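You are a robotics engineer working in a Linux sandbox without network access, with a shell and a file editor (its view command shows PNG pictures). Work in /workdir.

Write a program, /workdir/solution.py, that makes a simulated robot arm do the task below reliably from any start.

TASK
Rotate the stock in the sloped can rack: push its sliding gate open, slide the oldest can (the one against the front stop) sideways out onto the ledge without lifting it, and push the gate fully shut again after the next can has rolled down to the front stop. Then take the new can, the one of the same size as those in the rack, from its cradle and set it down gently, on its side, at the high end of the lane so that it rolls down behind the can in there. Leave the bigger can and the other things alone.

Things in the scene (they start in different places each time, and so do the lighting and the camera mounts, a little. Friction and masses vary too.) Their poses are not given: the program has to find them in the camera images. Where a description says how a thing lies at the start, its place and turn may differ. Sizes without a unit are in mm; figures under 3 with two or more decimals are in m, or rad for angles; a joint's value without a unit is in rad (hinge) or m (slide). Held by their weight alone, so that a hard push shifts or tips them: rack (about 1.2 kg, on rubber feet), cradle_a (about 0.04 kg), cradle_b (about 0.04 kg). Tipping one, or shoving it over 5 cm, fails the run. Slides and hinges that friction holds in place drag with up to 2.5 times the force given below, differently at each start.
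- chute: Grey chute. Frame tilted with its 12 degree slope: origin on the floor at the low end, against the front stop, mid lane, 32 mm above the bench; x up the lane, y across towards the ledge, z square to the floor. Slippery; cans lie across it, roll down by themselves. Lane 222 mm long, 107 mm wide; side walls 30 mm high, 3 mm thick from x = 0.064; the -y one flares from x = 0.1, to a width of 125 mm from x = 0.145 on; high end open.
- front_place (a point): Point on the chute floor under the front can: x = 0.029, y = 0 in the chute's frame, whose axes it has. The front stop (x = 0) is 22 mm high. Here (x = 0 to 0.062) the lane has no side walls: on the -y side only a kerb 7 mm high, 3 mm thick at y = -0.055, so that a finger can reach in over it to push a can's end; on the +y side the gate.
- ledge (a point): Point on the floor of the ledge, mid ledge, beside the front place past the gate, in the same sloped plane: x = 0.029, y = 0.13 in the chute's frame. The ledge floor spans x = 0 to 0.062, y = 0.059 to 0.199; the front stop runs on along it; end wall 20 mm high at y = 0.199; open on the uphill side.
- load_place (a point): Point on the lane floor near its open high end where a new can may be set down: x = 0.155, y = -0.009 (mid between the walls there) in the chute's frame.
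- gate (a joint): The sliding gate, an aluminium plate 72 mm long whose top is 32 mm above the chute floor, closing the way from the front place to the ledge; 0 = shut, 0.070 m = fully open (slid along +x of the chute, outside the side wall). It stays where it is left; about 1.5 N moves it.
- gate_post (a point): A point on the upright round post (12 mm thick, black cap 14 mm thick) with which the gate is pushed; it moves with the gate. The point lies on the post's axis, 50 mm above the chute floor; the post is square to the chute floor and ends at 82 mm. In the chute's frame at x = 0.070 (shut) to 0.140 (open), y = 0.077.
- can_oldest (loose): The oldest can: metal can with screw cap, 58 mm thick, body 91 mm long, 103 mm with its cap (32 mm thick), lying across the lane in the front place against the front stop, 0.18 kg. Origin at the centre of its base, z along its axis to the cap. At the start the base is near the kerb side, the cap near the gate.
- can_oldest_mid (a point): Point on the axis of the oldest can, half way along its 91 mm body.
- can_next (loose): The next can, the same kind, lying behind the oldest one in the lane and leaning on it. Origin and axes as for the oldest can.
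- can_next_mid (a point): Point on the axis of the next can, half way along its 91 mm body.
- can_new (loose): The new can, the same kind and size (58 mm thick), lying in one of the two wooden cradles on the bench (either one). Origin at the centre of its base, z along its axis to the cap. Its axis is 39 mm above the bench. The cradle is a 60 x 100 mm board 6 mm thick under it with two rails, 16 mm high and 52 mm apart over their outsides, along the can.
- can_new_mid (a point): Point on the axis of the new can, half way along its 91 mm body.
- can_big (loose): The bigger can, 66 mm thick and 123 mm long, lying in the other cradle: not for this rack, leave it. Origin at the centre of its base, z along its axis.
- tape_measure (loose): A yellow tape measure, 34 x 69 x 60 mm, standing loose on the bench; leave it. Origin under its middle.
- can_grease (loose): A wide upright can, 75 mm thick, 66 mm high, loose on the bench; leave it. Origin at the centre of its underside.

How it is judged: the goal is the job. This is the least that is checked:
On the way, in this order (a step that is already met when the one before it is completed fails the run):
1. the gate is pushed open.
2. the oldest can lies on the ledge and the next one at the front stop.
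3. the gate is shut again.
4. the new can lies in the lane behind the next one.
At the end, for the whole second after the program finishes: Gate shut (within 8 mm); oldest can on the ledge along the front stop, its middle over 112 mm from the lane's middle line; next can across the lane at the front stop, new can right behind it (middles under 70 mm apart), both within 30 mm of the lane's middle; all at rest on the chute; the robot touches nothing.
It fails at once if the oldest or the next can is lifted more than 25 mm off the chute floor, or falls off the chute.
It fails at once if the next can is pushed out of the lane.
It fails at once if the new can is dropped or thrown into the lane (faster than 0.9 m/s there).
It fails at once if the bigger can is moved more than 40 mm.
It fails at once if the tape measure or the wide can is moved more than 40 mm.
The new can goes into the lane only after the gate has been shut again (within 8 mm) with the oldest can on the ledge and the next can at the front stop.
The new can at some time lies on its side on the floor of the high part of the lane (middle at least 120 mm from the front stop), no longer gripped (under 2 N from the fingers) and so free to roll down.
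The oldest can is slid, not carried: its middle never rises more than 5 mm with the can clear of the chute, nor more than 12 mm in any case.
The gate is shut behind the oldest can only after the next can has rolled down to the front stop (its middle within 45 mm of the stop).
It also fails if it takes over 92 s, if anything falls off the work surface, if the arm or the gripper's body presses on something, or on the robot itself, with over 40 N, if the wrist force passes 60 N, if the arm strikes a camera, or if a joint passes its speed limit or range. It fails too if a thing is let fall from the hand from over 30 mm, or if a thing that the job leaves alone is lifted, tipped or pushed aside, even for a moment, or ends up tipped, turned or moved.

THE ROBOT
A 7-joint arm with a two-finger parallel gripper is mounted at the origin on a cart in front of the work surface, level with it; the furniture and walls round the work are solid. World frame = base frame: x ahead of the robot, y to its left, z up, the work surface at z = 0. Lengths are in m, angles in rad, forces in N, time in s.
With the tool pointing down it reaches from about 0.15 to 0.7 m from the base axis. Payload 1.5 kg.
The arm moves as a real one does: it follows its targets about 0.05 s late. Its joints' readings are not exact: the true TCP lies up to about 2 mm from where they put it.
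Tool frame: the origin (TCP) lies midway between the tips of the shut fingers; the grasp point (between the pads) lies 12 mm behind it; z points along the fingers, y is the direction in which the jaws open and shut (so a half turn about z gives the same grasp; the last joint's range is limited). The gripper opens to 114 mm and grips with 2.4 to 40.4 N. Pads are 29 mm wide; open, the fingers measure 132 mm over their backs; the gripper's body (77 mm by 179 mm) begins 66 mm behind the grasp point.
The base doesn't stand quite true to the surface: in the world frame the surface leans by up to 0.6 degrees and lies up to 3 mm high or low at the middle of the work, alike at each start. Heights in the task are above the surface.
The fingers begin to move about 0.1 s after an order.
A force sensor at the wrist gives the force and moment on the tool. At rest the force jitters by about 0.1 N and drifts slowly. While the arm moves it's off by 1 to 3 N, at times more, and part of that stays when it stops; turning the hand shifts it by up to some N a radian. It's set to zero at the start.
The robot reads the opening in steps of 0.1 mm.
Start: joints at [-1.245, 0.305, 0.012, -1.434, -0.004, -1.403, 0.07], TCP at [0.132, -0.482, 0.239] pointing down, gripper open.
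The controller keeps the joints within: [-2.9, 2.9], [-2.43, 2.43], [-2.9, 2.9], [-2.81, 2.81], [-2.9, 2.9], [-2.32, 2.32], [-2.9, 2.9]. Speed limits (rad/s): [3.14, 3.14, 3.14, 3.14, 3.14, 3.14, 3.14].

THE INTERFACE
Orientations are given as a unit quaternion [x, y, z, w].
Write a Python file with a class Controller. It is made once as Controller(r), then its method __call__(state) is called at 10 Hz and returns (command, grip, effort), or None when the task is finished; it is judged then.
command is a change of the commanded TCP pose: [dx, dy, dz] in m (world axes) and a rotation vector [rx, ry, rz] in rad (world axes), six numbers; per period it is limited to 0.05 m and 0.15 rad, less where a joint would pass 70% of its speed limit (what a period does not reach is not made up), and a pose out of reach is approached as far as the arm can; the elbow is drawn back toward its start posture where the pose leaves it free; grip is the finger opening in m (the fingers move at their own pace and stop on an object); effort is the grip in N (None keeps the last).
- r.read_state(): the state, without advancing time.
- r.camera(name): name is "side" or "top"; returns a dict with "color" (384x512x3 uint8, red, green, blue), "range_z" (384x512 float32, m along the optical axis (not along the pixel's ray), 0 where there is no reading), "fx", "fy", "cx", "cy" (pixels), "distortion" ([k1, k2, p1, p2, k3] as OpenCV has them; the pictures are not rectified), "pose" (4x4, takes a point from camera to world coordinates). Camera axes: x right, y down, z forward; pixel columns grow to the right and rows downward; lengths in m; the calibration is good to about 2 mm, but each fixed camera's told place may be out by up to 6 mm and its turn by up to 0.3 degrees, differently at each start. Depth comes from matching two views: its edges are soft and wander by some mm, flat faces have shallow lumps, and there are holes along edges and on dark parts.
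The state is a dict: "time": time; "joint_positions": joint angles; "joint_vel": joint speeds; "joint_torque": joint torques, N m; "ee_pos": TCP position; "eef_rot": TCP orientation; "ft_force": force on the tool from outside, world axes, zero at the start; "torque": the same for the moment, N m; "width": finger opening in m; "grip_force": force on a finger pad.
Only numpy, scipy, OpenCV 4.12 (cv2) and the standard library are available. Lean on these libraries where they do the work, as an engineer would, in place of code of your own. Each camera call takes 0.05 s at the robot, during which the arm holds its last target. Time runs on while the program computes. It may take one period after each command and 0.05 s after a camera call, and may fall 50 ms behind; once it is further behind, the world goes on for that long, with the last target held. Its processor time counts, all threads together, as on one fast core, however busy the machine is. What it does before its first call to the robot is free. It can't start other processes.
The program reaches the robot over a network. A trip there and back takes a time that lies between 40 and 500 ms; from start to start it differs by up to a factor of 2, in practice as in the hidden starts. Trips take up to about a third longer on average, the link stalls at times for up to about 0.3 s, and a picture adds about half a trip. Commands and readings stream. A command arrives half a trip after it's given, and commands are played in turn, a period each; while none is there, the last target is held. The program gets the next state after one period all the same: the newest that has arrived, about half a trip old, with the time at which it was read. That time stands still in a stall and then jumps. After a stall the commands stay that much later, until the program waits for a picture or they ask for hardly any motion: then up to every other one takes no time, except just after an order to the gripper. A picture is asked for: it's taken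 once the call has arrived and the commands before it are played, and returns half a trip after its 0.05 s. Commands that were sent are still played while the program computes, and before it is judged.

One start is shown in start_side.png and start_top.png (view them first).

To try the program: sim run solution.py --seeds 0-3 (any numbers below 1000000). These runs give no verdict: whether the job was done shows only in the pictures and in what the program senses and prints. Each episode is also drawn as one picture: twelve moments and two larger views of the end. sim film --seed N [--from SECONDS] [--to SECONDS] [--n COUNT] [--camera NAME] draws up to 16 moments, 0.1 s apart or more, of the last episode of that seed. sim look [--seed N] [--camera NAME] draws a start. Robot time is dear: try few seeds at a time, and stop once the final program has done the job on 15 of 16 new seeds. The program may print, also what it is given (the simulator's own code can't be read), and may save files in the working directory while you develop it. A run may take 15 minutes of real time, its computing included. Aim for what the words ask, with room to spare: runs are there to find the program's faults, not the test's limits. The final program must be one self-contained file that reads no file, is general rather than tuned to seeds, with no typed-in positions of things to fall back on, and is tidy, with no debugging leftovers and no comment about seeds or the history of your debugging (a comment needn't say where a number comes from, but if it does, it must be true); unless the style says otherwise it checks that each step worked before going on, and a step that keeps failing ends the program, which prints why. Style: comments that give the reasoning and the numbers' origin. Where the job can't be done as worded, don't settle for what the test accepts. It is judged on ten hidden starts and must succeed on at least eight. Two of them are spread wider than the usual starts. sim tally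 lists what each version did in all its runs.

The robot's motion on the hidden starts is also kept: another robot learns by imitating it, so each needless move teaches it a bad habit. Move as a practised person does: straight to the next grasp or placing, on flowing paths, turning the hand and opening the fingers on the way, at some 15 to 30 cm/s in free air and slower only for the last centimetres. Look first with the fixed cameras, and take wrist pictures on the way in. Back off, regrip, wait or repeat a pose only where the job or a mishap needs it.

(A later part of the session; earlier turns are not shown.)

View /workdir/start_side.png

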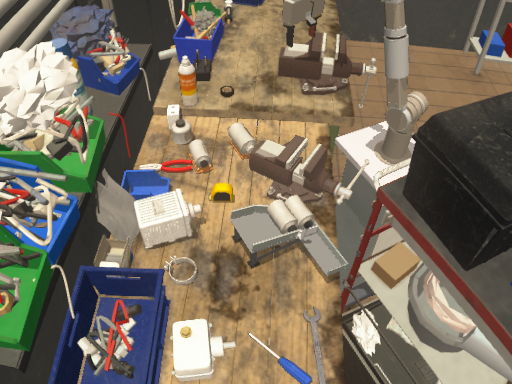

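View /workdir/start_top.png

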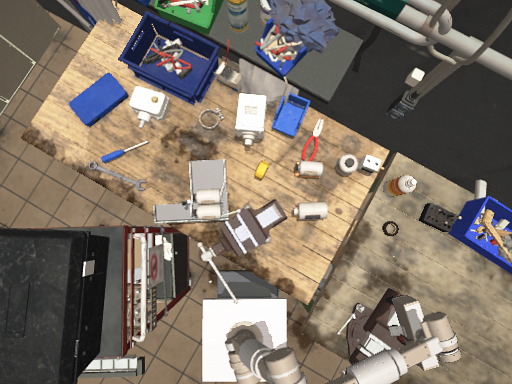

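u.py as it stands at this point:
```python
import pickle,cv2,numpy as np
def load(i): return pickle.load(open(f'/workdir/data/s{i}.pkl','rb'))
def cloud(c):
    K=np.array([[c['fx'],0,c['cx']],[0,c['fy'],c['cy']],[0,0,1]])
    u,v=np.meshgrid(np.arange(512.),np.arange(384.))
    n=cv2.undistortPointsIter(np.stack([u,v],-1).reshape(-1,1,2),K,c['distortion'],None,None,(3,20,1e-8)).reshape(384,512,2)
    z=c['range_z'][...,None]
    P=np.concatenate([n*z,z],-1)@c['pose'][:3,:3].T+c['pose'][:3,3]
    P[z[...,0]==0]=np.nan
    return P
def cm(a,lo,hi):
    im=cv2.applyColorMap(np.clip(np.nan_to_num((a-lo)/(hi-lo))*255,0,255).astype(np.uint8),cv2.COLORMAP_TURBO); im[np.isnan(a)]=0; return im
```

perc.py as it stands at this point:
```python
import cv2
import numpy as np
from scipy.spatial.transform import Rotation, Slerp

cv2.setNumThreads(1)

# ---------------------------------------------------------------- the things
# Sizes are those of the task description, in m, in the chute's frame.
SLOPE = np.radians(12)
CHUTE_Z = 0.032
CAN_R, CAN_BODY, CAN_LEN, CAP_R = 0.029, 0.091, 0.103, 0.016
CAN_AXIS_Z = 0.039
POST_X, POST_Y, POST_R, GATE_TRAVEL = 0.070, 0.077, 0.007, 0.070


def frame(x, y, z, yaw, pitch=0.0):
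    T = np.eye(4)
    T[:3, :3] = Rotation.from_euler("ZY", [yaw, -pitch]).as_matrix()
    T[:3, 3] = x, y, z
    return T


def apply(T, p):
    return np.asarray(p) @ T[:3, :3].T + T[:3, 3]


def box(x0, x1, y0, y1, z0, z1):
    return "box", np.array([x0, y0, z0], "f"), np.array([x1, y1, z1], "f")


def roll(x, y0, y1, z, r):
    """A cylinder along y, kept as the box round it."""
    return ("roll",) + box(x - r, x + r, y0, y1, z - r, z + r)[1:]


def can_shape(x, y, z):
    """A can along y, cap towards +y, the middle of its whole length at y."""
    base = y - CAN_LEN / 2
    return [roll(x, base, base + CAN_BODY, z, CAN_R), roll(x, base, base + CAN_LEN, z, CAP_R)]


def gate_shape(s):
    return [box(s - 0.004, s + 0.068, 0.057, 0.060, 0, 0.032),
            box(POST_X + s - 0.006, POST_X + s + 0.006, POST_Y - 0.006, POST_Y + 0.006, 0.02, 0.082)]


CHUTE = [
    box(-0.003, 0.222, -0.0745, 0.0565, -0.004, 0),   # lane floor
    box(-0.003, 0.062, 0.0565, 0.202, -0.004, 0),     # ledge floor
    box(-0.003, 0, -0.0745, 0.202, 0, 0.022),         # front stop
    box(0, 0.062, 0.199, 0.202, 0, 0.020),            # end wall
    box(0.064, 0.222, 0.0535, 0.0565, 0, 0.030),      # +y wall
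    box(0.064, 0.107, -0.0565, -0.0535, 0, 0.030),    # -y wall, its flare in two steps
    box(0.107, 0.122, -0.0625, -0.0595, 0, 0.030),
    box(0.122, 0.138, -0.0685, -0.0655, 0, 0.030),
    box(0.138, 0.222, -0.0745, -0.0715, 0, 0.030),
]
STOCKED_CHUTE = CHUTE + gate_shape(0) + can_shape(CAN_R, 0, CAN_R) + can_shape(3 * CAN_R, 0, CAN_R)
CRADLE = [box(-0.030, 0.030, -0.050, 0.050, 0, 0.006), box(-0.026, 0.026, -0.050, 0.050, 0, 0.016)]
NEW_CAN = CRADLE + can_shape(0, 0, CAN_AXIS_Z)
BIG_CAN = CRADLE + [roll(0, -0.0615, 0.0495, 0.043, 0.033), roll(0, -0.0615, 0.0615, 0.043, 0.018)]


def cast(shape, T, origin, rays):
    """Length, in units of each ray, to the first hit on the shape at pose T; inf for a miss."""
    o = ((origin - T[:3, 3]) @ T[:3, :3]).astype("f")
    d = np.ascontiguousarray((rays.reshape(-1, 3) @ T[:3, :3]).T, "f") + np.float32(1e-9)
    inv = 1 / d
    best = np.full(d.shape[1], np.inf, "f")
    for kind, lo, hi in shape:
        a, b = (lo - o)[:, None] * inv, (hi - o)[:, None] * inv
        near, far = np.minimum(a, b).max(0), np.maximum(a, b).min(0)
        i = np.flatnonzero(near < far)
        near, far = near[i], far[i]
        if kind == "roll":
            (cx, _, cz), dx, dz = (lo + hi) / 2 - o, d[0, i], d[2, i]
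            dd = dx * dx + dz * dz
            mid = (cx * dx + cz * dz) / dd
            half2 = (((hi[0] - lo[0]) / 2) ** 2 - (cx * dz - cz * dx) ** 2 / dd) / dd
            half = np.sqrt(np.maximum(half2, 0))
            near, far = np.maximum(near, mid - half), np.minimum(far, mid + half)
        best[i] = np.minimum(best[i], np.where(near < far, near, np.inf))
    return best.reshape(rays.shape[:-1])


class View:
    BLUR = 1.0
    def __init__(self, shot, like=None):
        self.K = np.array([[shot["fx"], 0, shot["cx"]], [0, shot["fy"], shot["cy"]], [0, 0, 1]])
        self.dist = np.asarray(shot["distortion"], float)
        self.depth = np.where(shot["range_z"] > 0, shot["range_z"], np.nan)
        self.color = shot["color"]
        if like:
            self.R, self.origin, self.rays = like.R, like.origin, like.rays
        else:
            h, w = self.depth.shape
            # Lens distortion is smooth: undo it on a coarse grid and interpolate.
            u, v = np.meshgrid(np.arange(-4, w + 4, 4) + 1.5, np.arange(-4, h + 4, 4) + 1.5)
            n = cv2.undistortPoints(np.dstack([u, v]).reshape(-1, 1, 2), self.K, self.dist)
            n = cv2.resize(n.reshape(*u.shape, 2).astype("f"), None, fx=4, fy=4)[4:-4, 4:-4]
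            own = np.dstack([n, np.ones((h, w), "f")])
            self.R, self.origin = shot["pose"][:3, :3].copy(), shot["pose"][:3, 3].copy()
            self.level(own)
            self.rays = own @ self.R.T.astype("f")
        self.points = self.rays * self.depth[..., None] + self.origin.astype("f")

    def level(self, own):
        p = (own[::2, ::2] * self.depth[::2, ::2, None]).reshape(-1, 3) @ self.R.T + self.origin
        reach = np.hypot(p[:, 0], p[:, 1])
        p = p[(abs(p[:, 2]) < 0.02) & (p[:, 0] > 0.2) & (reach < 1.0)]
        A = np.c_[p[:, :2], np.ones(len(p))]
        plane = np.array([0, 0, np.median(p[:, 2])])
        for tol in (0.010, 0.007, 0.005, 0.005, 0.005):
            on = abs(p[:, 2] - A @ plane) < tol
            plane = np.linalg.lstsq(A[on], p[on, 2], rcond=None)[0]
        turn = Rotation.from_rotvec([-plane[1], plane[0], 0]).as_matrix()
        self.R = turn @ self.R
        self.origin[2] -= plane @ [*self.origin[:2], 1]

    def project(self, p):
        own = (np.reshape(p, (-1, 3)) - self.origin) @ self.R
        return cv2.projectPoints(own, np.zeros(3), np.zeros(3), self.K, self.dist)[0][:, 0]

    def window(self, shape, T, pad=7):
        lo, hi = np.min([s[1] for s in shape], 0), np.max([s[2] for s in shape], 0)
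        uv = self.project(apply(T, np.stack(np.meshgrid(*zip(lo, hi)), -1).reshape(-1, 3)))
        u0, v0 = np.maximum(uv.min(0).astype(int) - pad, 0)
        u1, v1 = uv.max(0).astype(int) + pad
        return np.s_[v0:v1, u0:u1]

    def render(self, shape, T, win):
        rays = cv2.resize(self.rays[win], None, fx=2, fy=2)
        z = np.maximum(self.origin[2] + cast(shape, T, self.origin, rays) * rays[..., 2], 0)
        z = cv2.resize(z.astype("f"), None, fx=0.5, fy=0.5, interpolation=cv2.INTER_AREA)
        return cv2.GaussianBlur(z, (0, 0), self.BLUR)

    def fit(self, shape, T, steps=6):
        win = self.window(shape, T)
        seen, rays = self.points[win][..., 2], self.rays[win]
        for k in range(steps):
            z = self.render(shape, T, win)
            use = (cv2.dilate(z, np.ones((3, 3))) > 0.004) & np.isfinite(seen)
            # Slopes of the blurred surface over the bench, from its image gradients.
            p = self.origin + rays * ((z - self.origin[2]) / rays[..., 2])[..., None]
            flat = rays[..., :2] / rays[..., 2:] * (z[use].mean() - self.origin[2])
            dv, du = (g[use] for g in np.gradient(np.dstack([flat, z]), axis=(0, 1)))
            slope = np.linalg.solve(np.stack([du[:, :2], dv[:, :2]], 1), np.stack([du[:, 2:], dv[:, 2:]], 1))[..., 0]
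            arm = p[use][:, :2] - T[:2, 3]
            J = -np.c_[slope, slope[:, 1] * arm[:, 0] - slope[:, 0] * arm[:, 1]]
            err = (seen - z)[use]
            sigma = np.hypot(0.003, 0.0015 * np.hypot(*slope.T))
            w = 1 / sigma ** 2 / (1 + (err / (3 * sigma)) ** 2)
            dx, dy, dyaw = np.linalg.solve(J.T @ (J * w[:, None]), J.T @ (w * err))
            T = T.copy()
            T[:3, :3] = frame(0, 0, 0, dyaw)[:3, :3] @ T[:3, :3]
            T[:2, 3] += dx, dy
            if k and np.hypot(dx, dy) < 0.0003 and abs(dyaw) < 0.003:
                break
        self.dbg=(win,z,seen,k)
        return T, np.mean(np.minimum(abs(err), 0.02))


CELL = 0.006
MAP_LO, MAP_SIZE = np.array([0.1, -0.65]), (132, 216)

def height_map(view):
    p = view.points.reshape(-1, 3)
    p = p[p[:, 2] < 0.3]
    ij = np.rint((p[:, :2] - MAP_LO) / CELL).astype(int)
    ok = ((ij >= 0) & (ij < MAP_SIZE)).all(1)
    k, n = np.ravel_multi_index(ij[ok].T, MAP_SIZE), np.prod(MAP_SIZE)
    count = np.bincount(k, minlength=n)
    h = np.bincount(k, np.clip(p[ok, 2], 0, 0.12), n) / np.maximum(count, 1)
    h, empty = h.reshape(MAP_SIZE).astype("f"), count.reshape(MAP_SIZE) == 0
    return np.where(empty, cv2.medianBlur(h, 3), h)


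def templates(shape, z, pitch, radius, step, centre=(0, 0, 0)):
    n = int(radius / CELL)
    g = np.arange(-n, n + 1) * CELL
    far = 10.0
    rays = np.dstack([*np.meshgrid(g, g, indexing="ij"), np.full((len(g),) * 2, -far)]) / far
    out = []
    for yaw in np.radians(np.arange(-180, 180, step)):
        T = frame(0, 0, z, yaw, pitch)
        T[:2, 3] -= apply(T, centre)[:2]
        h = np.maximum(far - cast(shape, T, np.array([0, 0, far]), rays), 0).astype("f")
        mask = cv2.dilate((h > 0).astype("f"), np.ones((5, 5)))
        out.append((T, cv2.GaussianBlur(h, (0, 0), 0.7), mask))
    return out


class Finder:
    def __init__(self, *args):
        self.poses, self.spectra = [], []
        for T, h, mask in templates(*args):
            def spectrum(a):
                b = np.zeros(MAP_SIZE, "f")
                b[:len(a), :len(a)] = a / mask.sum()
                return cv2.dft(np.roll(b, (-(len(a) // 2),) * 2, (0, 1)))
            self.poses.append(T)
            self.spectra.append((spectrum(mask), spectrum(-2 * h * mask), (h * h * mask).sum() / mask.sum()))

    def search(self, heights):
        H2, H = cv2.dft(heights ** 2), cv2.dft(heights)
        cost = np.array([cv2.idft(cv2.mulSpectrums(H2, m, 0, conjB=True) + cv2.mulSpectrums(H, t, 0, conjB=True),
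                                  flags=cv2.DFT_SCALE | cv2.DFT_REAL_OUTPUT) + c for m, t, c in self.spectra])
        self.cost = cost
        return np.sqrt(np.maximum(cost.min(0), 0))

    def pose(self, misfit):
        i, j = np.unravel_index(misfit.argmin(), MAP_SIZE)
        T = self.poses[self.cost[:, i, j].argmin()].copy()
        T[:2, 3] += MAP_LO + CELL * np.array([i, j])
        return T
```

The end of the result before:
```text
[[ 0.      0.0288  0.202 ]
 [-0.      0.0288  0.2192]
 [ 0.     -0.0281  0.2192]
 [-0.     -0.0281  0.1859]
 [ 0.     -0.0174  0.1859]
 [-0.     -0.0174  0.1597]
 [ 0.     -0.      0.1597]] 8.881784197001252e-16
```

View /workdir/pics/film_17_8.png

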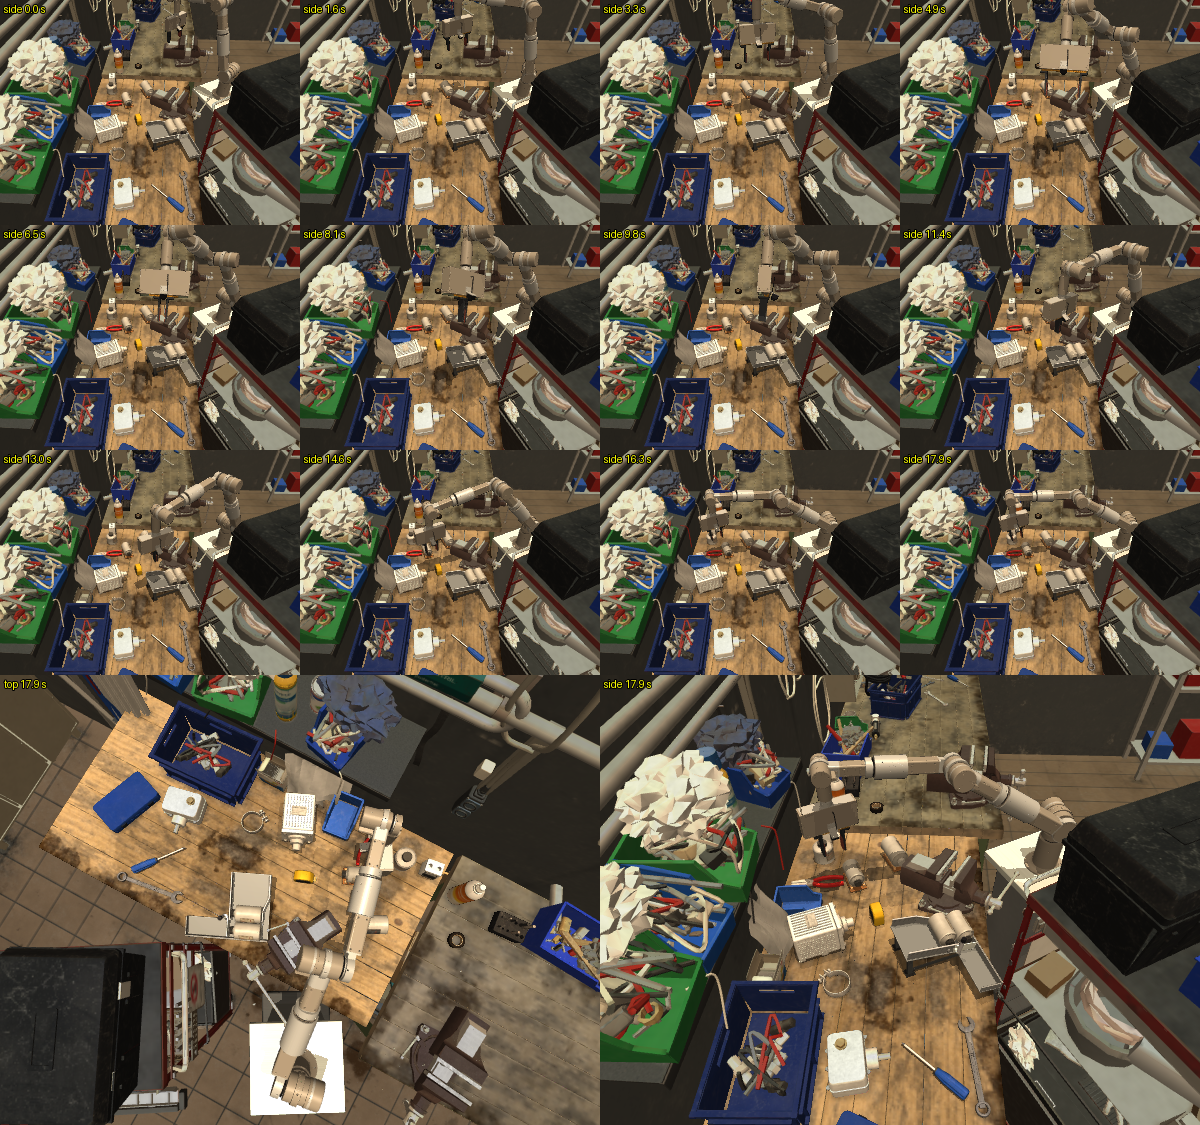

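```bash
cd /workdir; cat > solution.py <<'E'
"""Rotate the stock in the sloped can rack.

Both fixed cameras are read once before the arm moves, and solid models of the rack
and of the new can are fitted to their depth pictures. The shut fingers then push the
gate open, the oldest can onto the ledge and the gate shut; last the new can is carried
to the high end of the lane. Gate strokes and the setting down end on touch, and the
cans' places are checked in fresh pictures. Lengths are in m, forces in N.
"""
from collections import deque, namedtuple
from itertools import product

import cv2
import numpy as np
from scipy.spatial.transform import Rotation, Slerp

cv2.setNumThreads(1)  # all threads' time is charged, so more of them gain nothing
PERIOD = 0.1
X, Y, Z = np.eye(3)


class Failure(Exception):
    """A step that cannot be made to work; its text is printed."""


def frame(x, y, z, yaw=0.0, rise=0.0):
    """Pose whose x axis is turned by yaw and climbs at the angle rise."""
    T = np.eye(4)
    T[:3, :3] = Rotation.from_euler("ZY", [yaw, -rise]).as_matrix()
    T[:3, 3] = x, y, z
    return T


def to_world(T, p):
    return np.asarray(p) @ T[:3, :3].T + T[:3, 3]


def to_local(T, p):
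    return (np.asarray(p) - T[:3, 3]) @ T[:3, :3]


def corners(lo, hi):
    return np.array(list(product(*zip(lo, hi))))


# ------------------------------------------------------------------ the things
# Sizes come from the task description, each in the thing's own frame. Those it does not
# give (the can's shoulder, plate thicknesses, the big can's cap) are read off pictures.
SLOPE, CHUTE_Z = np.radians(12), 0.032
CAN_R, CAN_LEN, CAN_AXIS_Z = 0.029, 0.103, 0.039
POST_X, POST_Y, POST_R, POST_TOP, GATE_TRAVEL = 0.070, 0.077, 0.007, 0.082, 0.070


def box(x0, x1, y0, y1, z0, z1):
    return "box", np.array([x0, y0, z0], "f"), np.array([x1, y1, z1], "f")


def roll(x, y0, y1, z, r):
    """A cylinder along y, kept as the box round it."""
    return ("roll",) + box(x - r, x + r, y0, y1, z - r, z + r)[1:]


def can_shape(x, y, z=CAN_R):
    """Body, shoulder and cap of a can along y, with the middle of its whole length at y."""
    base = y - CAN_LEN / 2
    return [roll(x, base, base + length, z, r)
            for length, r in ((0.085, CAN_R), (0.091, 0.023), (CAN_LEN, 0.016))]


CHUTE = [
    box(-0.004, 0.222, -0.0745, 0.0565, -0.006, 0),  # lane floor
    box(-0.004, 0.062, 0.0565, 0.203, -0.006, 0),    # ledge floor
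    box(-0.004, 0, -0.0745, 0.203, 0, 0.022),        # front stop
    box(0, 0.062, 0.199, 0.203, 0, 0.020),           # end wall
    box(0.064, 0.222, 0.0535, 0.0565, 0, 0.030),     # +y wall
    box(0.064, 0.107, -0.0565, -0.0535, 0, 0.030),   # -y wall, with its flare as steps
    box(0.107, 0.122, -0.0625, -0.0595, 0, 0.030),
    box(0.122, 0.138, -0.0685, -0.0655, 0, 0.030),
    box(0.138, 0.222, -0.0745, -0.0715, 0, 0.030),
]
SHUT_GATE = [box(0, 0.072, 0.058, 0.062, 0, 0.032),
             box(POST_X - 0.005, POST_X + 0.005, 0.062, POST_Y + 0.005, 0.015, 0.032),
             box(POST_X - 0.005, POST_X + 0.005, POST_Y - 0.005, POST_Y + 0.005, 0.032, POST_TOP)]
FRONT_CAN, SECOND_CAN = can_shape(CAN_R, 0), can_shape(3 * CAN_R, 0)
STOCKED_CHUTE = CHUTE + SHUT_GATE + FRONT_CAN + SECOND_CAN
CRADLE = [box(-0.030, 0.030, -0.052, 0.048, 0, 0.006), box(-0.026, 0.026, -0.052, 0.048, 0, 0.016)]
NEW_CAN = CRADLE + can_shape(0, 0, CAN_AXIS_Z)
BIG_CAN = CRADLE + [roll(0, -0.0615, 0.046, 0.043, 0.033), roll(0, -0.0615, 0.0615, 0.043, 0.018)]


def cast(shape, T, origin, rays):
    """How many lengths of each ray lead to the shape at pose T; inf for a miss."""
    o = to_local(T, origin).astype("f")
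    d = np.ascontiguousarray((rays.reshape(-1, 3) @ T[:3, :3]).T, "f") + np.float32(1e-9)
    inverse = 1 / d
    first = np.full(d.shape[1], np.inf, "f")
    for kind, lo, hi in shape:
        a, b = (lo - o)[:, None] * inverse, (hi - o)[:, None] * inverse
        near, far = np.minimum(a, b).max(0), np.maximum(a, b).min(0)
        i = np.flatnonzero(near < far)
        near, far = near[i], far[i]
        if kind == "roll":
            (cx, _, cz), dx, dz = (lo + hi) / 2 - o, d[0, i], d[2, i]
            dd = dx * dx + dz * dz
            mid = (cx * dx + cz * dz) / dd
            miss2 = (cx * dz - cz * dx) ** 2 / dd
            half = np.sqrt(np.maximum(((hi[0] - lo[0]) / 2) ** 2 - miss2, 0) / dd)
            near, far = np.maximum(near, mid - half), np.minimum(far, mid + half)
        first[i] = np.minimum(first[i], np.where(near < far, near, np.inf))
    return first.reshape(rays.shape[:-1])


# ------------------------------------------------------------------ seeing
class Camera:
    """A fixed camera, its told pose corrected on the bench, with its latest points."""

    def __init__(self, shot):
        self.K = np.array([[shot["fx"], 0, shot["cx"]], [0, shot["fy"], shot["cy"]], [0, 0, 1]])
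        self.distortion = np.asarray(shot["distortion"], float)
        self.pose = np.array(shot["pose"], float)
        h, w = shot["range_z"].shape
        # Distortion is smooth, so it is undone at every fourth pixel and interpolated.
        u, v = np.meshgrid(np.arange(-4, w + 4, 4) + 1.5, np.arange(-4, h + 4, 4) + 1.5)
        xy = cv2.undistortPoints(np.dstack([u, v]).reshape(-1, 1, 2), self.K, self.distortion)
        xy = cv2.resize(xy.reshape(*u.shape, 2).astype("f"), None, fx=4, fy=4)[4:-4, 4:-4]
        own_rays = np.dstack([xy, np.ones((h, w), "f")])
        self.level((own_rays * shot["range_z"][..., None])[::2, ::2].reshape(-1, 3))
        self.origin = self.pose[:3, 3]
        self.rays = own_rays @ self.pose[:3, :3].T.astype("f")
        self.update(shot)

    def level(self, own_points):
        """Tilt and raise the camera so that the bench is at z = 0.

        Averaged over many starts the bench measures level to 0.1 degrees and 1 mm, so
        what one start shows beyond that (up to 10 mm) is the camera's own error.
        """
        p = to_world(self.pose, own_points)
        p = p[(abs(p[:, 2]) < 0.02) & (p[:, 0] > 0.2) & (np.hypot(p[:, 0], p[:, 1]) < 1.0)]
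        A = np.c_[p[:, :2], np.ones(len(p))]
        plane = np.array([0, 0, np.median(p[:, 2])])
        for band in (0.010, 0.007, 0.005, 0.005, 0.005):
            on = abs(p[:, 2] - A @ plane) < band
            plane = np.linalg.lstsq(A[on], p[on, 2], rcond=None)[0]
        self.pose[:3, :3] = Rotation.from_rotvec([-plane[1], plane[0], 0]).as_matrix() @ self.pose[:3, :3]
        self.pose[2, 3] -= plane @ [*self.pose[:2, 3], 1]

    def update(self, shot):
        depth = np.where(shot["range_z"] > 0, shot["range_z"], np.nan)
        self.points = self.rays * depth[..., None] + self.origin.astype("f")

    def window(self, shape, T):
        """The part of the picture round a shape, with room for it to move."""
        lo, hi = np.min([s[1] for s in shape], 0), np.max([s[2] for s in shape], 0)
        own = to_local(self.pose, to_world(T, corners(lo, hi)))
        uv = cv2.projectPoints(own, np.zeros(3), np.zeros(3), self.K, self.distortion)[0][:, 0]
        (u0, v0), (u1, v1) = np.maximum(uv.min(0).astype(int) - 7, 0), uv.max(0).astype(int) + 7
        return np.s_[v0:v1, u0:u1]

    def render(self, shape, T, window):
        """The heights the camera would measure: half-pixel exact, then softened as its depth is."""
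        rays = cv2.resize(self.rays[window], None, fx=2, fy=2)
        z = np.maximum(self.origin[2] + cast(shape, T, self.origin, rays) * rays[..., 2], 0)
        z = cv2.resize(z.astype("f"), None, fx=0.5, fy=0.5, interpolation=cv2.INTER_AREA)
        return cv2.GaussianBlur(z, (0, 0), 1.0)

    def fit(self, shape, T):
        """Slide and turn a shape on the bench until it explains the depth (Gauss-Newton).

        Returns its pose and the mean height error that is left.
        """
        window, T = self.window(shape, T), T.copy()
        seen, rays = self.points[window][..., 2], self.rays[window]
        for _ in range(8):
            z = self.render(shape, T, window)
            use = (cv2.dilate(z, np.ones((3, 3))) > 0.004) & np.isfinite(seen)
            # Where the pixels lie at the shape's mean height turns image gradients into slopes.
            xy = self.origin[:2] + rays[..., :2] / rays[..., 2:] * (z[use].mean() - self.origin[2])
            steps = np.stack([g[use] for g in np.gradient(np.dstack([xy, z]), axis=(0, 1))], 1)
            slope = np.linalg.solve(steps[..., :2], steps[..., 2:])[..., 0]
            arm = xy[use] - T[:2, 3]
            J = -np.c_[slope, slope[:, 1] * arm[:, 0] - slope[:, 0] * arm[:, 1]]
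            error = (seen - z)[use]
            # Depth noise is about 3 mm, more on edges as they wander; neighbours are outliers.
            sigma = np.hypot(0.003, 0.0015 * np.hypot(*slope.T))
            weight = 1 / (sigma ** 2 + (error / 3) ** 2)
            dx, dy, turn = np.linalg.solve(J.T @ (J * weight[:, None]), J.T @ (weight * error))
            T[:3, :3] = frame(0, 0, 0, turn)[:3, :3] @ T[:3, :3]
            T[:2, 3] += dx, dy
            if np.hypot(dx, dy) < 0.0002 and abs(turn) < 0.002:
                break
        return T, np.minimum(abs(error), 0.02).mean()

    def votes(self, thing, rest, T):
        """Pixels that show the thing there, and pixels that show what lies behind it."""
        window = self.window(thing, T)
        there, gone = self.render(rest + thing, T, window), self.render(rest, T, window)
        seen = self.points[window][..., 2]
        telling = (there - gone > 0.025) & (seen < there + 0.02)  # higher ones are on the arm
        high = seen > (there + gone) / 2
        return np.array([(telling & high).sum(), (telling & ~high).sum()])


# The height map covers all that the arm can reach on the bench.
CELL, MAP_CORNER, MAP_SIZE = 0.006, np.array([0.1, -0.65]), (128, 216)


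def height_map(camera):
    p = camera.points.reshape(-1, 3)
    p = p[p[:, 2] < 0.3]  # leaves out the arm and the pipes overhead
    ij = np.rint((p[:, :2] - MAP_CORNER) / CELL).astype(int)
    inside = ((ij >= 0) & (ij < MAP_SIZE)).all(1)
    cell, cells = np.ravel_multi_index(ij[inside].T, MAP_SIZE), np.prod(MAP_SIZE)
    count = np.bincount(cell, minlength=cells).reshape(MAP_SIZE)
    # Nothing sought is over 0.12 high, so tall neighbours need not weigh more than that.
    total = np.bincount(cell, np.clip(p[inside, 2], 0, 0.12), cells).reshape(MAP_SIZE)
    heights = (total / np.maximum(count, 1)).astype("f")
    return np.where(count > 0, heights, cv2.medianBlur(heights, 3))


class Finder:
    """Rough search of the height map for a shape, at every place and turn.

    The squared difference under a mask (the shape and a rim of bare bench) expands into
    two correlations. The shape's spectra are made beforehand, when time is free.
    """

    def __init__(self, shape, rest_pose, middle, radius, step):
        n, far = int(radius / CELL), 10.0
        grid = np.arange(-n, n + 1) * CELL
        rays = np.dstack([*np.meshgrid(grid, grid, indexing="ij"), np.full((len(grid),) * 2, -far)]) / far

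        def spectrum(patch):
            whole = np.zeros(MAP_SIZE, "f")
            whole[:len(grid), :len(grid)] = patch
            return cv2.dft(np.roll(whole, (-n, -n), (0, 1)))

        self.poses, self.terms, self.cost = [], [], None
        for yaw in np.radians(np.arange(-180, 180, step)):
            T = frame(0, 0, 0, yaw) @ rest_pose
            T[:2, 3] -= to_world(T, middle)[:2]
            h = np.maximum(far - cast(shape, T, far * Z, rays), 0).astype("f")
            mask = cv2.dilate((h > 0).astype("f"), np.ones((5, 5)))
            mask /= mask.sum()
            h = cv2.GaussianBlur(h, (0, 0), 0.7)
            self.poses.append(T)
            self.terms.append((spectrum(mask), spectrum(-2 * h * mask), (h * h * mask).sum()))

    def search(self, heights):
        """RMS misfit at each cell, for the best turn there."""
        squares, plain = cv2.dft(heights ** 2), cv2.dft(heights)
        self.cost = np.array([
            cv2.idft(cv2.mulSpectrums(squares, mask, 0, conjB=True)
                     + cv2.mulSpectrums(plain, patch, 0, conjB=True),
                     flags=cv2.DFT_SCALE | cv2.DFT_REAL_OUTPUT) + constant
            for mask, patch, constant in self.terms])
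        return np.sqrt(np.maximum(self.cost.min(0), 0))

    def best_pose(self, misfit):
        i, j = np.unravel_index(misfit.argmin(), MAP_SIZE)
        T = self.poses[self.cost[:, i, j].argmin()].copy()
        T[:2, 3] += MAP_CORNER + CELL * np.array([i, j])
        return T


def heading(T):
    return np.arctan2(T[1, 0], T[0, 0])


def blend(A, B, share):
    """Pose A moved and turned on the bench a share of the way to B."""
    T = A.copy()
    turn = (heading(B) - heading(A) + np.pi) % (2 * np.pi) - np.pi
    T[:3, :3] = frame(0, 0, 0, share * turn)[:3, :3] @ A[:3, :3]
    T[:2, 3] += share * (B - A)[:2, 3]
    return T


# ------------------------------------------------------------------ keeping clear
# The hand in the tool frame, from the task description and pictures of it.
FINGER_HALF_WIDTH, FINGER_THICK, FINGER_LEN = 0.0145, 0.009, 0.078
HAND_BODY = [box(-0.025, 0.025, -0.090, 0.090, -0.192, -FINGER_LEN),   # housing and rails
             box(-0.053, 0, -0.017, 0.017, -0.125, -FINGER_LEN),       # camera bracket
             box(-0.025, 0.025, -0.025, 0.025, -0.260, -0.192),        # last link
             box(-0.060, 0.060, -0.060, 0.060, -0.360, -0.260)]        # wrist joint
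# From a fit of TCP to joint readings: the arm is straight when its wrist is 0.81 from its shoulder.
SHOULDER, WRIST_TO_TCP, EASY_REACH = np.array([0, 0, 0.202]), 0.319, 0.775
# Fingers down and jaws along x. Of the two such grasps this one is near the start's, and
# has the camera bracket on the +y side.
JAWS_ALONG_X = np.column_stack([-Y, -X, -Z])
WANTED_GAP = 0.020  # covers the camera's error and the depth's rounding of corners


def attitude(T, lean_x=0, lean_y=0, yaw=0):
    """Hand turned by yaw about T's z, then with its top leaned to T's +x and +y (degrees)."""
    turn = Rotation.from_euler("zyx", [yaw, lean_x, -lean_y], degrees=True).as_matrix()
    return T[:3, :3] @ turn @ JAWS_ALONG_X


def gap(boxes, R, tcp, points):
    """Least distance from points to boxes that move with the hand; negative inside."""
    p, least = (points - tcp) @ R, 1.0
    for _, lo, hi in boxes:
        out = np.maximum(lo - p, p - hi)
        distance = np.linalg.norm(np.maximum(out, 0), axis=1) + np.minimum(out.max(1), 0)
        least = distance.min(initial=least)
    return least


def finger_box(opening=0.0):
    half = opening / 2 + FINGER_THICK
    return box(-FINGER_HALF_WIDTH, FINGER_HALF_WIDTH, -half, half, -FINGER_LEN, 0)


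def finger_lead(T, R, direction, height):
    """How far ahead of the TCP the lowest `height` of the shut fingers reaches, along an axis of T."""
    _, lo, hi = finger_box()
    lo[2] = -height
    return (corners(lo, hi) @ R.T @ T[:3, :3] @ direction).max()


def choose_attitude(T, options, stations, all_points, foreign_points):
    """The plainest attitude that keeps the hand clear and within reach at all stations.

    options: (awkwardness, attitude angles); stations(R): TCP places in the world. The
    fingers are meant to touch the work, so they are only kept from the foreign points.
    """
    best_cost, best = np.inf, None
    for cost, angles in sorted(options):
        if cost >= best_cost:
            break
        R = attitude(T, *angles)
        places = stations(R)
        room = min(min(gap(HAND_BODY, R, p, all_points), gap([finger_box()], R, p, foreign_points))
                   for p in places)
        reach = np.linalg.norm(places - WRIST_TO_TCP * R[:, 2] - SHOULDER, axis=1).max()
        # The last joint follows the base's turn less the hand's; it stands at 0 when the
        # jaws point 86 degrees to the right of the arm, and ends at 166 degrees.
        jaws = np.degrees(np.arctan2(R[1, 1], R[0, 1])) % 360
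        twist = abs(np.degrees(np.arctan2(places[:, 1], places[:, 0])) - jaws + 274).max()
        # A missing mm of room or reach counts like 4 degrees of lean.
        cost += 4000 * (max(WANTED_GAP - room, 0) + max(reach - EASY_REACH, 0)) + 10 * max(twist - 150, 0)
        if cost < best_cost:
            best_cost, best = cost, (R, room)
    if best[1] < 0:
        raise Failure("there is no room for the hand beside the work")
    return best[0]


def arch(start, end, points, hang):
    """The lowest way from start to end over the points: the corners of an upper convex hull.

    hang is how far a load reaches below the TCP.
    """
    share = np.linspace(0, 1, 25)
    line = start + share[:, None] * (end - start)
    points = points[points[:, 2] < 0.3]  # what is taller is passed beside, not over
    aside = np.linalg.norm(line[:, None, :2] - points[:, :2], axis=2)
    # Within 0.07 a thing is under the fingers or the load, within 0.11 under the body.
    top = np.where(aside < 0.07, points[:, 2] + hang, np.where(aside < 0.11, points[:, 2] - FINGER_LEN, 0))
    need = top.max(1, initial=0) + 0.04
    need[[0, -1]] = start[2], end[2]
    vias, i = [], 0
    while i < len(share) - 1:
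        i += 1 + np.argmax((need[i + 1:] - need[i]) / (share[i + 1:] - share[i]))
        vias.append(np.r_[line[i, :2], need[i]])
    return vias[:-1]


# ------------------------------------------------------------------ moving
FREE, NEAR, PUSH, CREEP = 0.28, 0.12, 0.07, 0.012  # m/s
ACCELERATION, TURN_RATE = 0.6, 1.0  # m/s2 along and across the path; rad/s

# A place to pass, the speed on the way there, the attitude to have by then (None: still
# turning), and how far before and after it the corner may be rounded.
Via = namedtuple("Via", "p speed R cut", defaults=(FREE, None, 0.06))


def trajectory(p0, R0, vias):
    """One flowing motion from rest to rest: (position, rotation, speed limit) for each period."""
    knots = [Via(p0, R=R0)]
    for via in vias:
        if np.linalg.norm(via.p - knots[-1].p) > 1e-4:
            knots.append(via)
    if len(knots) == 1:
        return []
    P = np.array([k.p for k in knots])
    lengths = np.linalg.norm(np.diff(P, axis=0), axis=1)
    at = np.r_[0, np.cumsum(lengths)]
    s = np.linspace(0, at[-1], int(at[-1] / 0.0005) + 3)
    path = np.column_stack([np.interp(s, at, P[:, k]) for k in range(3)])
    ways = np.diff(P, axis=0) / lengths[:, None]
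    for i in range(1, len(P) - 1):  # a parabola takes the place of each corner
        cut = min(knots[i].cut, lengths[i - 1] / 2, lengths[i] / 2)
        depth = np.maximum(cut - abs(s - at[i]), 0)
        path += (depth ** 2 / (4 * cut))[:, None] * (ways[i] - ways[i - 1])

    fixed = [i for i, k in enumerate(knots) if k.R is not None]
    turns = Rotation.from_matrix([knots[i].R for i in fixed])
    stage = np.interp(s, at[fixed], np.arange(len(fixed)))
    stage -= np.sin(2 * np.pi * stage) / (4 * np.pi)  # eases each turn in and out
    angle = np.interp(stage, np.arange(len(fixed)), np.r_[0, np.cumsum((turns[1:] * turns[:-1].inv()).magnitude())])

    steps = np.diff(path, axis=0)
    ds = np.linalg.norm(steps, axis=1) + 1e-9
    bend = np.linalg.norm(np.gradient(steps / ds[:, None], axis=0), axis=1) / ds
    asked = np.array([k.speed for k in knots])[np.searchsorted(at, s[1:] - 1e-9)]
    limit = np.min([asked, np.sqrt(ACCELERATION / (bend + 1e-9)), TURN_RATE * ds / (np.diff(angle) + 1e-9)], 0)
    # Speed squared may change by twice the acceleration per m, forwards and backwards.
    v2, gain = np.r_[0, limit[:-1] ** 2, 0], 2 * ACCELERATION * np.r_[0, np.cumsum(ds)]
    v2 = np.minimum(gain + np.minimum.accumulate(v2 - gain),
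                    np.minimum.accumulate((v2 + gain)[::-1])[::-1] - gain)
    v = np.sqrt(np.maximum(v2, 0))
    t = np.r_[0, np.cumsum(2 * ds / (v[1:] + v[:-1]))]
    ticks = np.linspace(0, t[-1], int(np.ceil(t[-1] / PERIOD)) + 1)[1:]
    places = np.column_stack([np.interp(ticks, t, path[:, k]) for k in range(3)])
    rotations = Slerp(np.arange(len(fixed)), turns)(np.clip(np.interp(ticks, t, stage), 0, len(fixed) - 1))
    return list(zip(places, rotations.as_matrix(), asked[np.searchsorted(t, ticks - 1e-9) - 1]))


# ------------------------------------------------------------------ the job
# Heights of the fingertips over the chute floor.
GATE_PUSH_Z = 0.050  # well over the gate's plate (32 mm), well under the post's top
CAN_PUSH_Z = 0.036   # over the stop, walls and gate, yet 22 mm down the can's base
OVER_CANS_Z, OVER_POST_Z = 0.085, 0.108
RUN_UP = 0.014       # a push starts this far from the thing: 3 times the usual error of sight
STOP_DOUBT = 0.007   # a gate stroke creeps from this far before its expected end
LEDGE_BASE_Y = 0.086  # puts the can's middle at 131 mm: 19 past the least, 10 short of the wall
LOAD_X, LOAD_Y = 0.155, -0.008
GRASP_DEPTH = 0.010  # fingertips past the can's axis: pads on the widest part, clear of the rails
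GRIP = 20.0          # holds the 1.8 N can many times over
CRASH_FORCE = 22.0   # no step needs this much; the limits are 40 and 60 N
TRIES = 3


class Controller:
    def __init__(self, r):
        self.robot = r
        self.chute_finder = Finder(STOCKED_CHUTE, frame(0, 0, CHUTE_Z, 0, SLOPE), (0.09, 0.05, 0), 0.2, 6)
        self.new_finder = Finder(NEW_CAN, np.eye(4), (0, 0, 0), 0.09, 10)
        self.big_finder = Finder(BIG_CAN, np.eye(4), (0, 0, 0), 0.09, 10)
        self.cameras = {}
        self.state = r.read_state()
        self.forces = deque(maxlen=20)
        self.p = np.array(self.state["ee_pos"], float)  # the commanded pose
        self.R = Rotation.from_quat(self.state["eef_rot"]).as_matrix()
        self.opening = self.state["width"]
        self.steps = self.job()

    def __call__(self, state):
        if state["time"] > self.state["time"] or not self.forces:  # a stalled link repeats itself
            self.forces.append(np.array(state["ft_force"]))
        self.state = state
        try:
            return next(self.steps, None)
        except Failure as failure:
            print("Stopped:", failure)
            return None

    def job(self):
        self.survey()
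        self.plan()
        yield from self.open_gate()
        yield from self.slide_oldest_out()
        yield from self.shut_gate()
        yield from self.take_new_can()
        yield from self.load_new_can()
        print("Stock rotated.")

    # -------------------------------------------------------------- looking
    def look(self):
        for name in ("top", "side"):
            shot = self.robot.camera(name)
            if name in self.cameras:
                self.cameras[name].update(shot)
            else:
                self.cameras[name] = Camera(shot)

    def survey(self):
        """Find the rack, the new can and everything that is in the way."""
        for _ in range(TRIES):
            self.look()
            top, side = self.cameras["top"], self.cameras["side"]
            heights = height_map(top)
            chute, chute_error = top.fit(STOCKED_CHUTE, self.chute_finder.best_pose(self.chute_finder.search(heights)))
            # The new can is the best match among places that the big can does not explain better.
            new, big = self.new_finder.search(heights), self.big_finder.search(heights)
            new[new > cv2.erode(big, np.ones((5, 5)))] = np.inf
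            can, can_error = top.fit(NEW_CAN, self.new_finder.best_pose(new))
            if max(chute_error, can_error) < 0.009:  # a right fit leaves about 5 mm
                break
        else:
            raise Failure("the rack or the new can was not found in the pictures")

        # The cameras are out independently, so the truth is likeliest between them. The rack,
        # being large, shows their offset best. All that the top camera saw gets the same
        # shift, so what error is left cancels between taking the can and setting it down.
        self.chute = blend(chute, side.fit(STOCKED_CHUTE, chute)[0], 0.45)
        shift = self.chute[:3, 3] - chute[:3, 3]
        self.can = can
        self.can[:3, 3] += shift
        if self.can[:3, 0] @ self.chute[:3, 0] < 0:  # either end may lead: take the smaller turn
            self.can = self.can @ frame(0, 0, 0, np.pi)

        p = top.points.reshape(-1, 3)
        p = p[(p[:, 2] > 0.02) & (p[:, 2] < 0.6) & (p[:, 0] > 0.24) & (np.hypot(p[:, 0], p[:, 1]) < 0.95)]
        # x > 0.24 leaves out the robot in its start pose. One point per cm cube is enough.
        self.points = p[np.unique(np.floor(p / 0.01) @ [1e6, 1e3, 1], return_index=True)[1]] + shift

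    def lies_at(self, can, others=()):
        """Whether the latest pictures show a can at this place on the chute."""
        yes, no = sum(c.votes(can, CHUTE + list(others), self.chute) for c in self.cameras.values())
        if yes + no < 30:
            raise Failure("the arm hides the chute from both cameras")
        return yes > 0.7 * (yes + no)

    # -------------------------------------------------------------- planning
    def on_chute(self, x, y, z):
        return to_world(self.chute, [x, y, z])

    def gate_stroke(self, R, sign):
        """Chute x of the TCP at the start and end of a push that opens (+1) or shuts (-1)."""
        lead = POST_R + finger_lead(self.chute, R, sign * X, POST_TOP - GATE_PUSH_Z)
        middle = POST_X + GATE_TRAVEL / 2 - sign * lead
        return middle - sign * (GATE_TRAVEL / 2 + RUN_UP), middle + sign * GATE_TRAVEL / 2

    def can_stroke(self, R):
        """Chute y of the TCP at the start and end of the push on the oldest can's base."""
        lead = finger_lead(self.chute, R, Y, 2 * CAN_R - CAN_PUSH_Z)
        return -CAN_LEN / 2 - RUN_UP - lead, LEDGE_BASE_Y - lead

    def grasp_place(self, axis_point, R):
        return axis_point + GRASP_DEPTH * R[:, 2]

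    def plan(self):
        """Choose the hand's attitude for each step: upright unless furniture or reach forbid."""
        def near(T, radius=0.33):
            return self.points[np.linalg.norm(self.points[:, :2] - T[:2, 3], axis=1) < radius]

        around = near(self.chute)
        x, y, _ = to_local(self.chute, around).T
        foreign = around[(abs(x - 0.11) > 0.125) | (abs(y - 0.065) > 0.15)]
        # The post is too thin to show well in the depth, and it will stand at the open end.
        around = np.vstack([around, self.on_chute(POST_X + GATE_TRAVEL, POST_Y, POST_TOP)])

        def gate_stations(sign):
            return lambda R: to_world(self.chute, [(x, POST_Y, z) for x in self.gate_stroke(R, sign)
                                                   for z in (GATE_PUSH_Z, OVER_POST_Z)])

        def can_stations(R):
            return to_world(self.chute, [(CAN_R, y, z) for y in np.linspace(*self.can_stroke(R), 4)
                                         for z in (CAN_PUSH_Z, OVER_CANS_Z)])

        # Leans count from the chute's normal, so 12 degrees is upright. The post has to meet
        # a flat side of the fingers; the can's flat base can be pushed with an edge as well.
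        leans = list(product((0, 6, 12, 20, 28, 36), (-20, -10, 0, 10, 20)))
        options = [(abs(lx - 6) + abs(ly) + 0.5 * abs(yaw), (lx, ly, yaw))
                   for (lx, ly), yaw in product(leans, (-45, -30, -15, 0, 30, 60, 90))]
        gate_options = [o for o in options if o[1][2] in (0, 90) and abs(o[1][1]) <= 10]
        self.R_open = choose_attitude(self.chute, gate_options, gate_stations(1), around, foreign)
        self.R_shut = choose_attitude(self.chute, gate_options, gate_stations(-1), around, foreign)
        self.R_push = choose_attitude(self.chute, options, can_stations, around, foreign)

        # A can is round, so the hand may lean about its axis at either end of the carry.
        def grasp_stations(axis_point):
            return lambda R: self.grasp_place(axis_point, R) - np.outer([0, 0.07], R[:, 2])

        self.R_load = choose_attitude(self.chute, [(abs(lx), (lx,)) for lx in range(-15, 16, 5)],
                                      grasp_stations(self.on_chute(LOAD_X, LOAD_Y, CAN_R)), around, foreign)
        around = near(self.can)
        x, y, _ = to_local(self.can, around).T
        own = (abs(x) < 0.040) & (abs(y) < 0.065)
        self.R_take = choose_attitude(self.can, [(abs(lx), (lx,)) for lx in range(-20, 21, 5)],
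                                      grasp_stations(to_world(self.can, CAN_AXIS_Z * Z)), around, around[~own])
        # Open 15 mm each side of the can, or half way to a neighbour that is nearer.
        beside = abs(x[~own & (abs(y) < 0.025)]).min(initial=1.0)
        self.take_opening = np.clip(CAN_R + beside - FINGER_THICK, 0.072, 0.088)

    # -------------------------------------------------------------- motion
    def command(self, p, R):
        change = np.r_[p - self.p, Rotation.from_matrix(R @ self.R.T).as_rotvec()]
        self.p, self.R = p, R
        return change, self.opening, GRIP

    def wait(self, seconds):
        for _ in range(round(seconds / PERIOD)):
            yield self.command(self.p, self.R)

    def move(self, vias, touched=None):
        """Follow the vias. Returns True if touched(speed) ended the motion early."""
        for p, R, speed in trajectory(self.p, self.R, vias):
            if touched and touched(speed):
                return True
            if np.linalg.norm(self.forces[-1]) > CRASH_FORCE:
                yield self.command(np.array(self.state["ee_pos"]), self.R)
                raise Failure("the hand ran into something")
            yield self.command(p, R)
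        return False

    def feel(self, direction, rise):
        """A test for move(): has the force against direction risen while creeping?

        The sensor's offset and any steady drag are taken from the readings just before.
        """
        level = None

        def touched(speed):
            nonlocal level
            against = -np.array(self.forces) @ direction
            if speed > CREEP:
                return False
            if level is None:
                level = np.median(against[-5:])
            return against[-1] > level + rise
        return touched

    def travel(self, start, end, hang=0.0):
        return [Via(p) for p in arch(start, end, self.points, hang)]

    # -------------------------------------------------------------- steps
    def push_gate(self, sign, approach):
        """Push the post to its end stop. Returns how far past the expected place that was felt."""
        R = self.R_open if sign > 0 else self.R_shut
        _, end = self.gate_stroke(R, sign)
        stroke = [Via(self.on_chute(end + sign * past, POST_Y, GATE_PUSH_Z), speed, R)
                  for past, speed in ((-STOP_DOUBT, PUSH), (2 * STOP_DOUBT, CREEP))]
        felt = yield from self.move(approach + stroke, self.feel(sign * self.chute[:3, 0], 2.5))
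        return sign * (to_local(self.chute, self.state["ee_pos"])[0] - end) if felt else None

    def leave_post(self, sign, height):
        """Vias that ease off the post and rise."""
        x = to_local(self.chute, self.p)[0] - sign * 0.012
        return [Via(self.on_chute(x, POST_Y, GATE_PUSH_Z + 0.003), NEAR, self.R),
                Via(self.on_chute(x, POST_Y, height), FREE, self.R)]

    def open_gate(self):
        self.opening = 0.0
        start, _ = self.gate_stroke(self.R_open, 1)
        above = self.on_chute(start, POST_Y, OVER_POST_Z + 0.02)
        approach = self.travel(self.p, above) + [
            Via(above, FREE, self.R_open),
            Via(self.on_chute(start, POST_Y, GATE_PUSH_Z), NEAR, self.R_open, 0.012)]
        past = yield from self.push_gate(1, approach)
        print("open", past)
        if past is None:
            raise Failure("the gate's end stop was not felt")

    def slide_oldest_out(self):
        R = self.R_push
        start, end = self.can_stroke(R)
        yield from self.move(self.leave_post(1, OVER_CANS_Z) + [
            Via(self.on_chute(CAN_R, start, OVER_CANS_Z + 0.01), FREE, R, 0.03),
            Via(self.on_chute(CAN_R, start, CAN_PUSH_Z), NEAR, R, 0.010),
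            Via(self.on_chute(CAN_R, end, CAN_PUSH_Z), PUSH, R)])

    def shut_gate(self):
        R = self.R_shut
        start, _ = self.gate_stroke(R, -1)
        x, y, _ = to_local(self.chute, self.p)
        yield from self.move([
            Via(self.on_chute(x, y - 0.003, OVER_POST_Z), FREE, self.R, 0.03),
            Via(self.on_chute(start, POST_Y, OVER_POST_Z + 0.01), FREE, R, 0.02),
            Via(self.on_chute(start, POST_Y, GATE_PUSH_Z), NEAR, R)])
        self.look()
        print("ledge", self.lies_at(can_shape(CAN_R, LEDGE_BASE_Y + CAN_LEN / 2)), "front", self.lies_at(FRONT_CAN), "second", self.lies_at(SECOND_CAN, FRONT_CAN))
        past = yield from self.push_gate(-1, [])
        print("shut", past)

    def take_new_can(self):
        R = self.R_take
        grasp = self.grasp_place(to_world(self.can, CAN_AXIS_Z * Z), R)
        above = grasp - 0.09 * R[:, 2]
        rise = self.leave_post(-1, OVER_POST_Z)
        vias = rise + self.travel(rise[-1].p, above) + [Via(above, FREE, R, 0.035), Via(grasp, NEAR, R)]

        def open_when_clear(_):
            if to_local(self.chute, self.p)[2] > OVER_POST_Z - 0.01:
                self.opening = self.take_opening
        yield from self.move(vias, open_when_clear)
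        yield from self.wait(0.1)
        self.opening = 0.0
        for _ in range(20):
            yield from self.wait(PERIOD)
            if self.state["grip_force"] > GRIP / 2:
                break
        print("width", self.state["width"])

    def load_new_can(self):
        R, up = self.R_load, self.chute[:3, 2]
        lifted = self.p - 0.06 * self.R[:, 2]
        place = self.grasp_place(self.on_chute(LOAD_X, LOAD_Y, CAN_R), R)
        above = place + 0.075 * up
        felt = yield from self.move(
            [Via(lifted, FREE, self.R, 0.03)] + self.travel(lifted, above, CAN_R - GRASP_DEPTH)
            + [Via(above, FREE, R, 0.03), Via(place + 0.006 * up, NEAR, R), Via(place - 0.006 * up, CREEP, R)],
            self.feel(-up, 2.0))
        print("load", felt, (self.state["ee_pos"] - place) @ up)
        self.opening = 2 * CAN_R + 0.014
        for _ in range(20):
            yield from self.wait(PERIOD)
            if self.state["width"] > 2 * CAN_R + 0.006:
                break
        yield from self.move([Via(self.p + 0.05 * up, NEAR, R), Via(self.p + 0.12 * up, FREE, R)])
        yield from self.wait(0.3)
        self.look()
        print("ledge", self.lies_at(can_shape(CAN_R, LEDGE_BASE_Y + CAN_LEN / 2)), "front", self.lies_at(FRONT_CAN), "second", self.lies_at(SECOND_CAN, FRONT_CAN))
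E
cat > off.py <<'E'
# offline: planning on the captured starts, with a perfect follower and the whole path's clearance
from u import *
import solution as S, time, sys
from scipy.spatial.transform import Rotation as Ro
np.set_printoptions(precision=1,suppress=True,linewidth=200)
class Rb:
    def read_state(s): return s.d['st']
    def camera(s,n): return s.d[n]
rb=Rb();rb.d=load(0);c=S.Controller(rb)
def ang(T,R):
    y,lx,ly=Ro.from_matrix(T[:3,:3].T@R@S.JAWS_ALONG_X.T).as_euler('zyx',degrees=True);return '(%d %d %d)'%(round(lx),round(-ly),round(y))
if __name__=='__main__':
  for i in range(16):
    rb.d=load(i);c.cameras={};t=time.process_time();c.survey();t1=time.process_time();c.plan()
    print(i,c.chute[:2,3]*1e3,c.can[:2,3]*1e3,[ang(c.chute,R) for R in(c.R_open,c.R_push,c.R_shut,c.R_load)],ang(c.can,c.R_take),round(c.take_opening,3),'t %.2f %.2f'%(t1-t,time.process_time()-t1),len(c.points))
E
export OMP_NUM_THREADS=1 OPENBLAS_NUM_THREADS=1; python3 off.py
```

```text
0 [513.9 111.8] [ 659.4 -222.5] ['(6 0 0)', '(28 0 -30)', '(6 0 0)', '(0 0 0)'] (0 0 0) 0.088 t 0.13 0.77 9114
1 [513.9 252. ] [ 443.3 -314.1] ['(12 -10 0)', '(6 -20 0)', '(6 0 0)', '(0 0 0)'] (0 0 0) 0.088 t 0.13 0.27 9198
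2 [469.3 171.4] [ 463.3 -295.8] ['(6 -10 0)', '(20 0 -30)', '(6 0 0)', '(0 0 0)'] (0 0 0) 0.088 t 0.10 0.49 9049
3 [474.8 191. ] [ 552.6 -307.1] ['(6 -10 0)', '(12 -10 -30)', '(6 0 0)', '(0 0 0)'] (0 0 0) 0.088 t 0.10 0.87 9114
4 [500.4 147.6] [ 556.7 -195.8] ['(6 0 0)', '(6 10 -30)', '(6 0 0)', '(0 0 0)'] (0 0 0) 0.088 t 0.11 0.45 9107
5 [516.6 217.9] [ 507.6 -298.3] ['(12 0 0)', '(6 -10 0)', '(6 0 0)', '(0 0 0)'] (0 0 0) 0.088 t 0.09 0.08 9080
6 [493.6 217.5] [ 649.3 -272.6] ['(12 -10 0)', '(6 -10 0)', '(6 0 0)', '(0 0 0)'] (0 0 0) 0.088 t 0.09 0.23 8901
7 [495.6 193.3] [ 406.7 -292. ] ['(12 0 0)', '(6 -10 -30)', '(6 0 0)', '(0 0 0)'] (0 0 0) 0.088 t 0.10 0.35 8636
Traceback (most recent call last):
  File "/workdir/off.py", line 14, in <module>
    rb.d=load(i);c.cameras={};t=time.process_time();c.survey();t1=time.process_time();c.plan()
                                                                                      ~~~~~~^^
  File "/workdir/solution.py", line 561, in plan
    self.R_push = choose_attitude(self.chute, options, can_stations, around, foreign)
                  ~~~~~~~~~~~~~~~^^^^^^^^^^^^^^^^^^^^^^^^^^^^^^^^^^^^^^^^^^^^^^^^^^^^
  File "/workdir/solution.py", line 345, in choose_attitude
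    raise Failure("there is no room for the hand beside the work")
solution.Failure: there is no room for the hand beside the work
```

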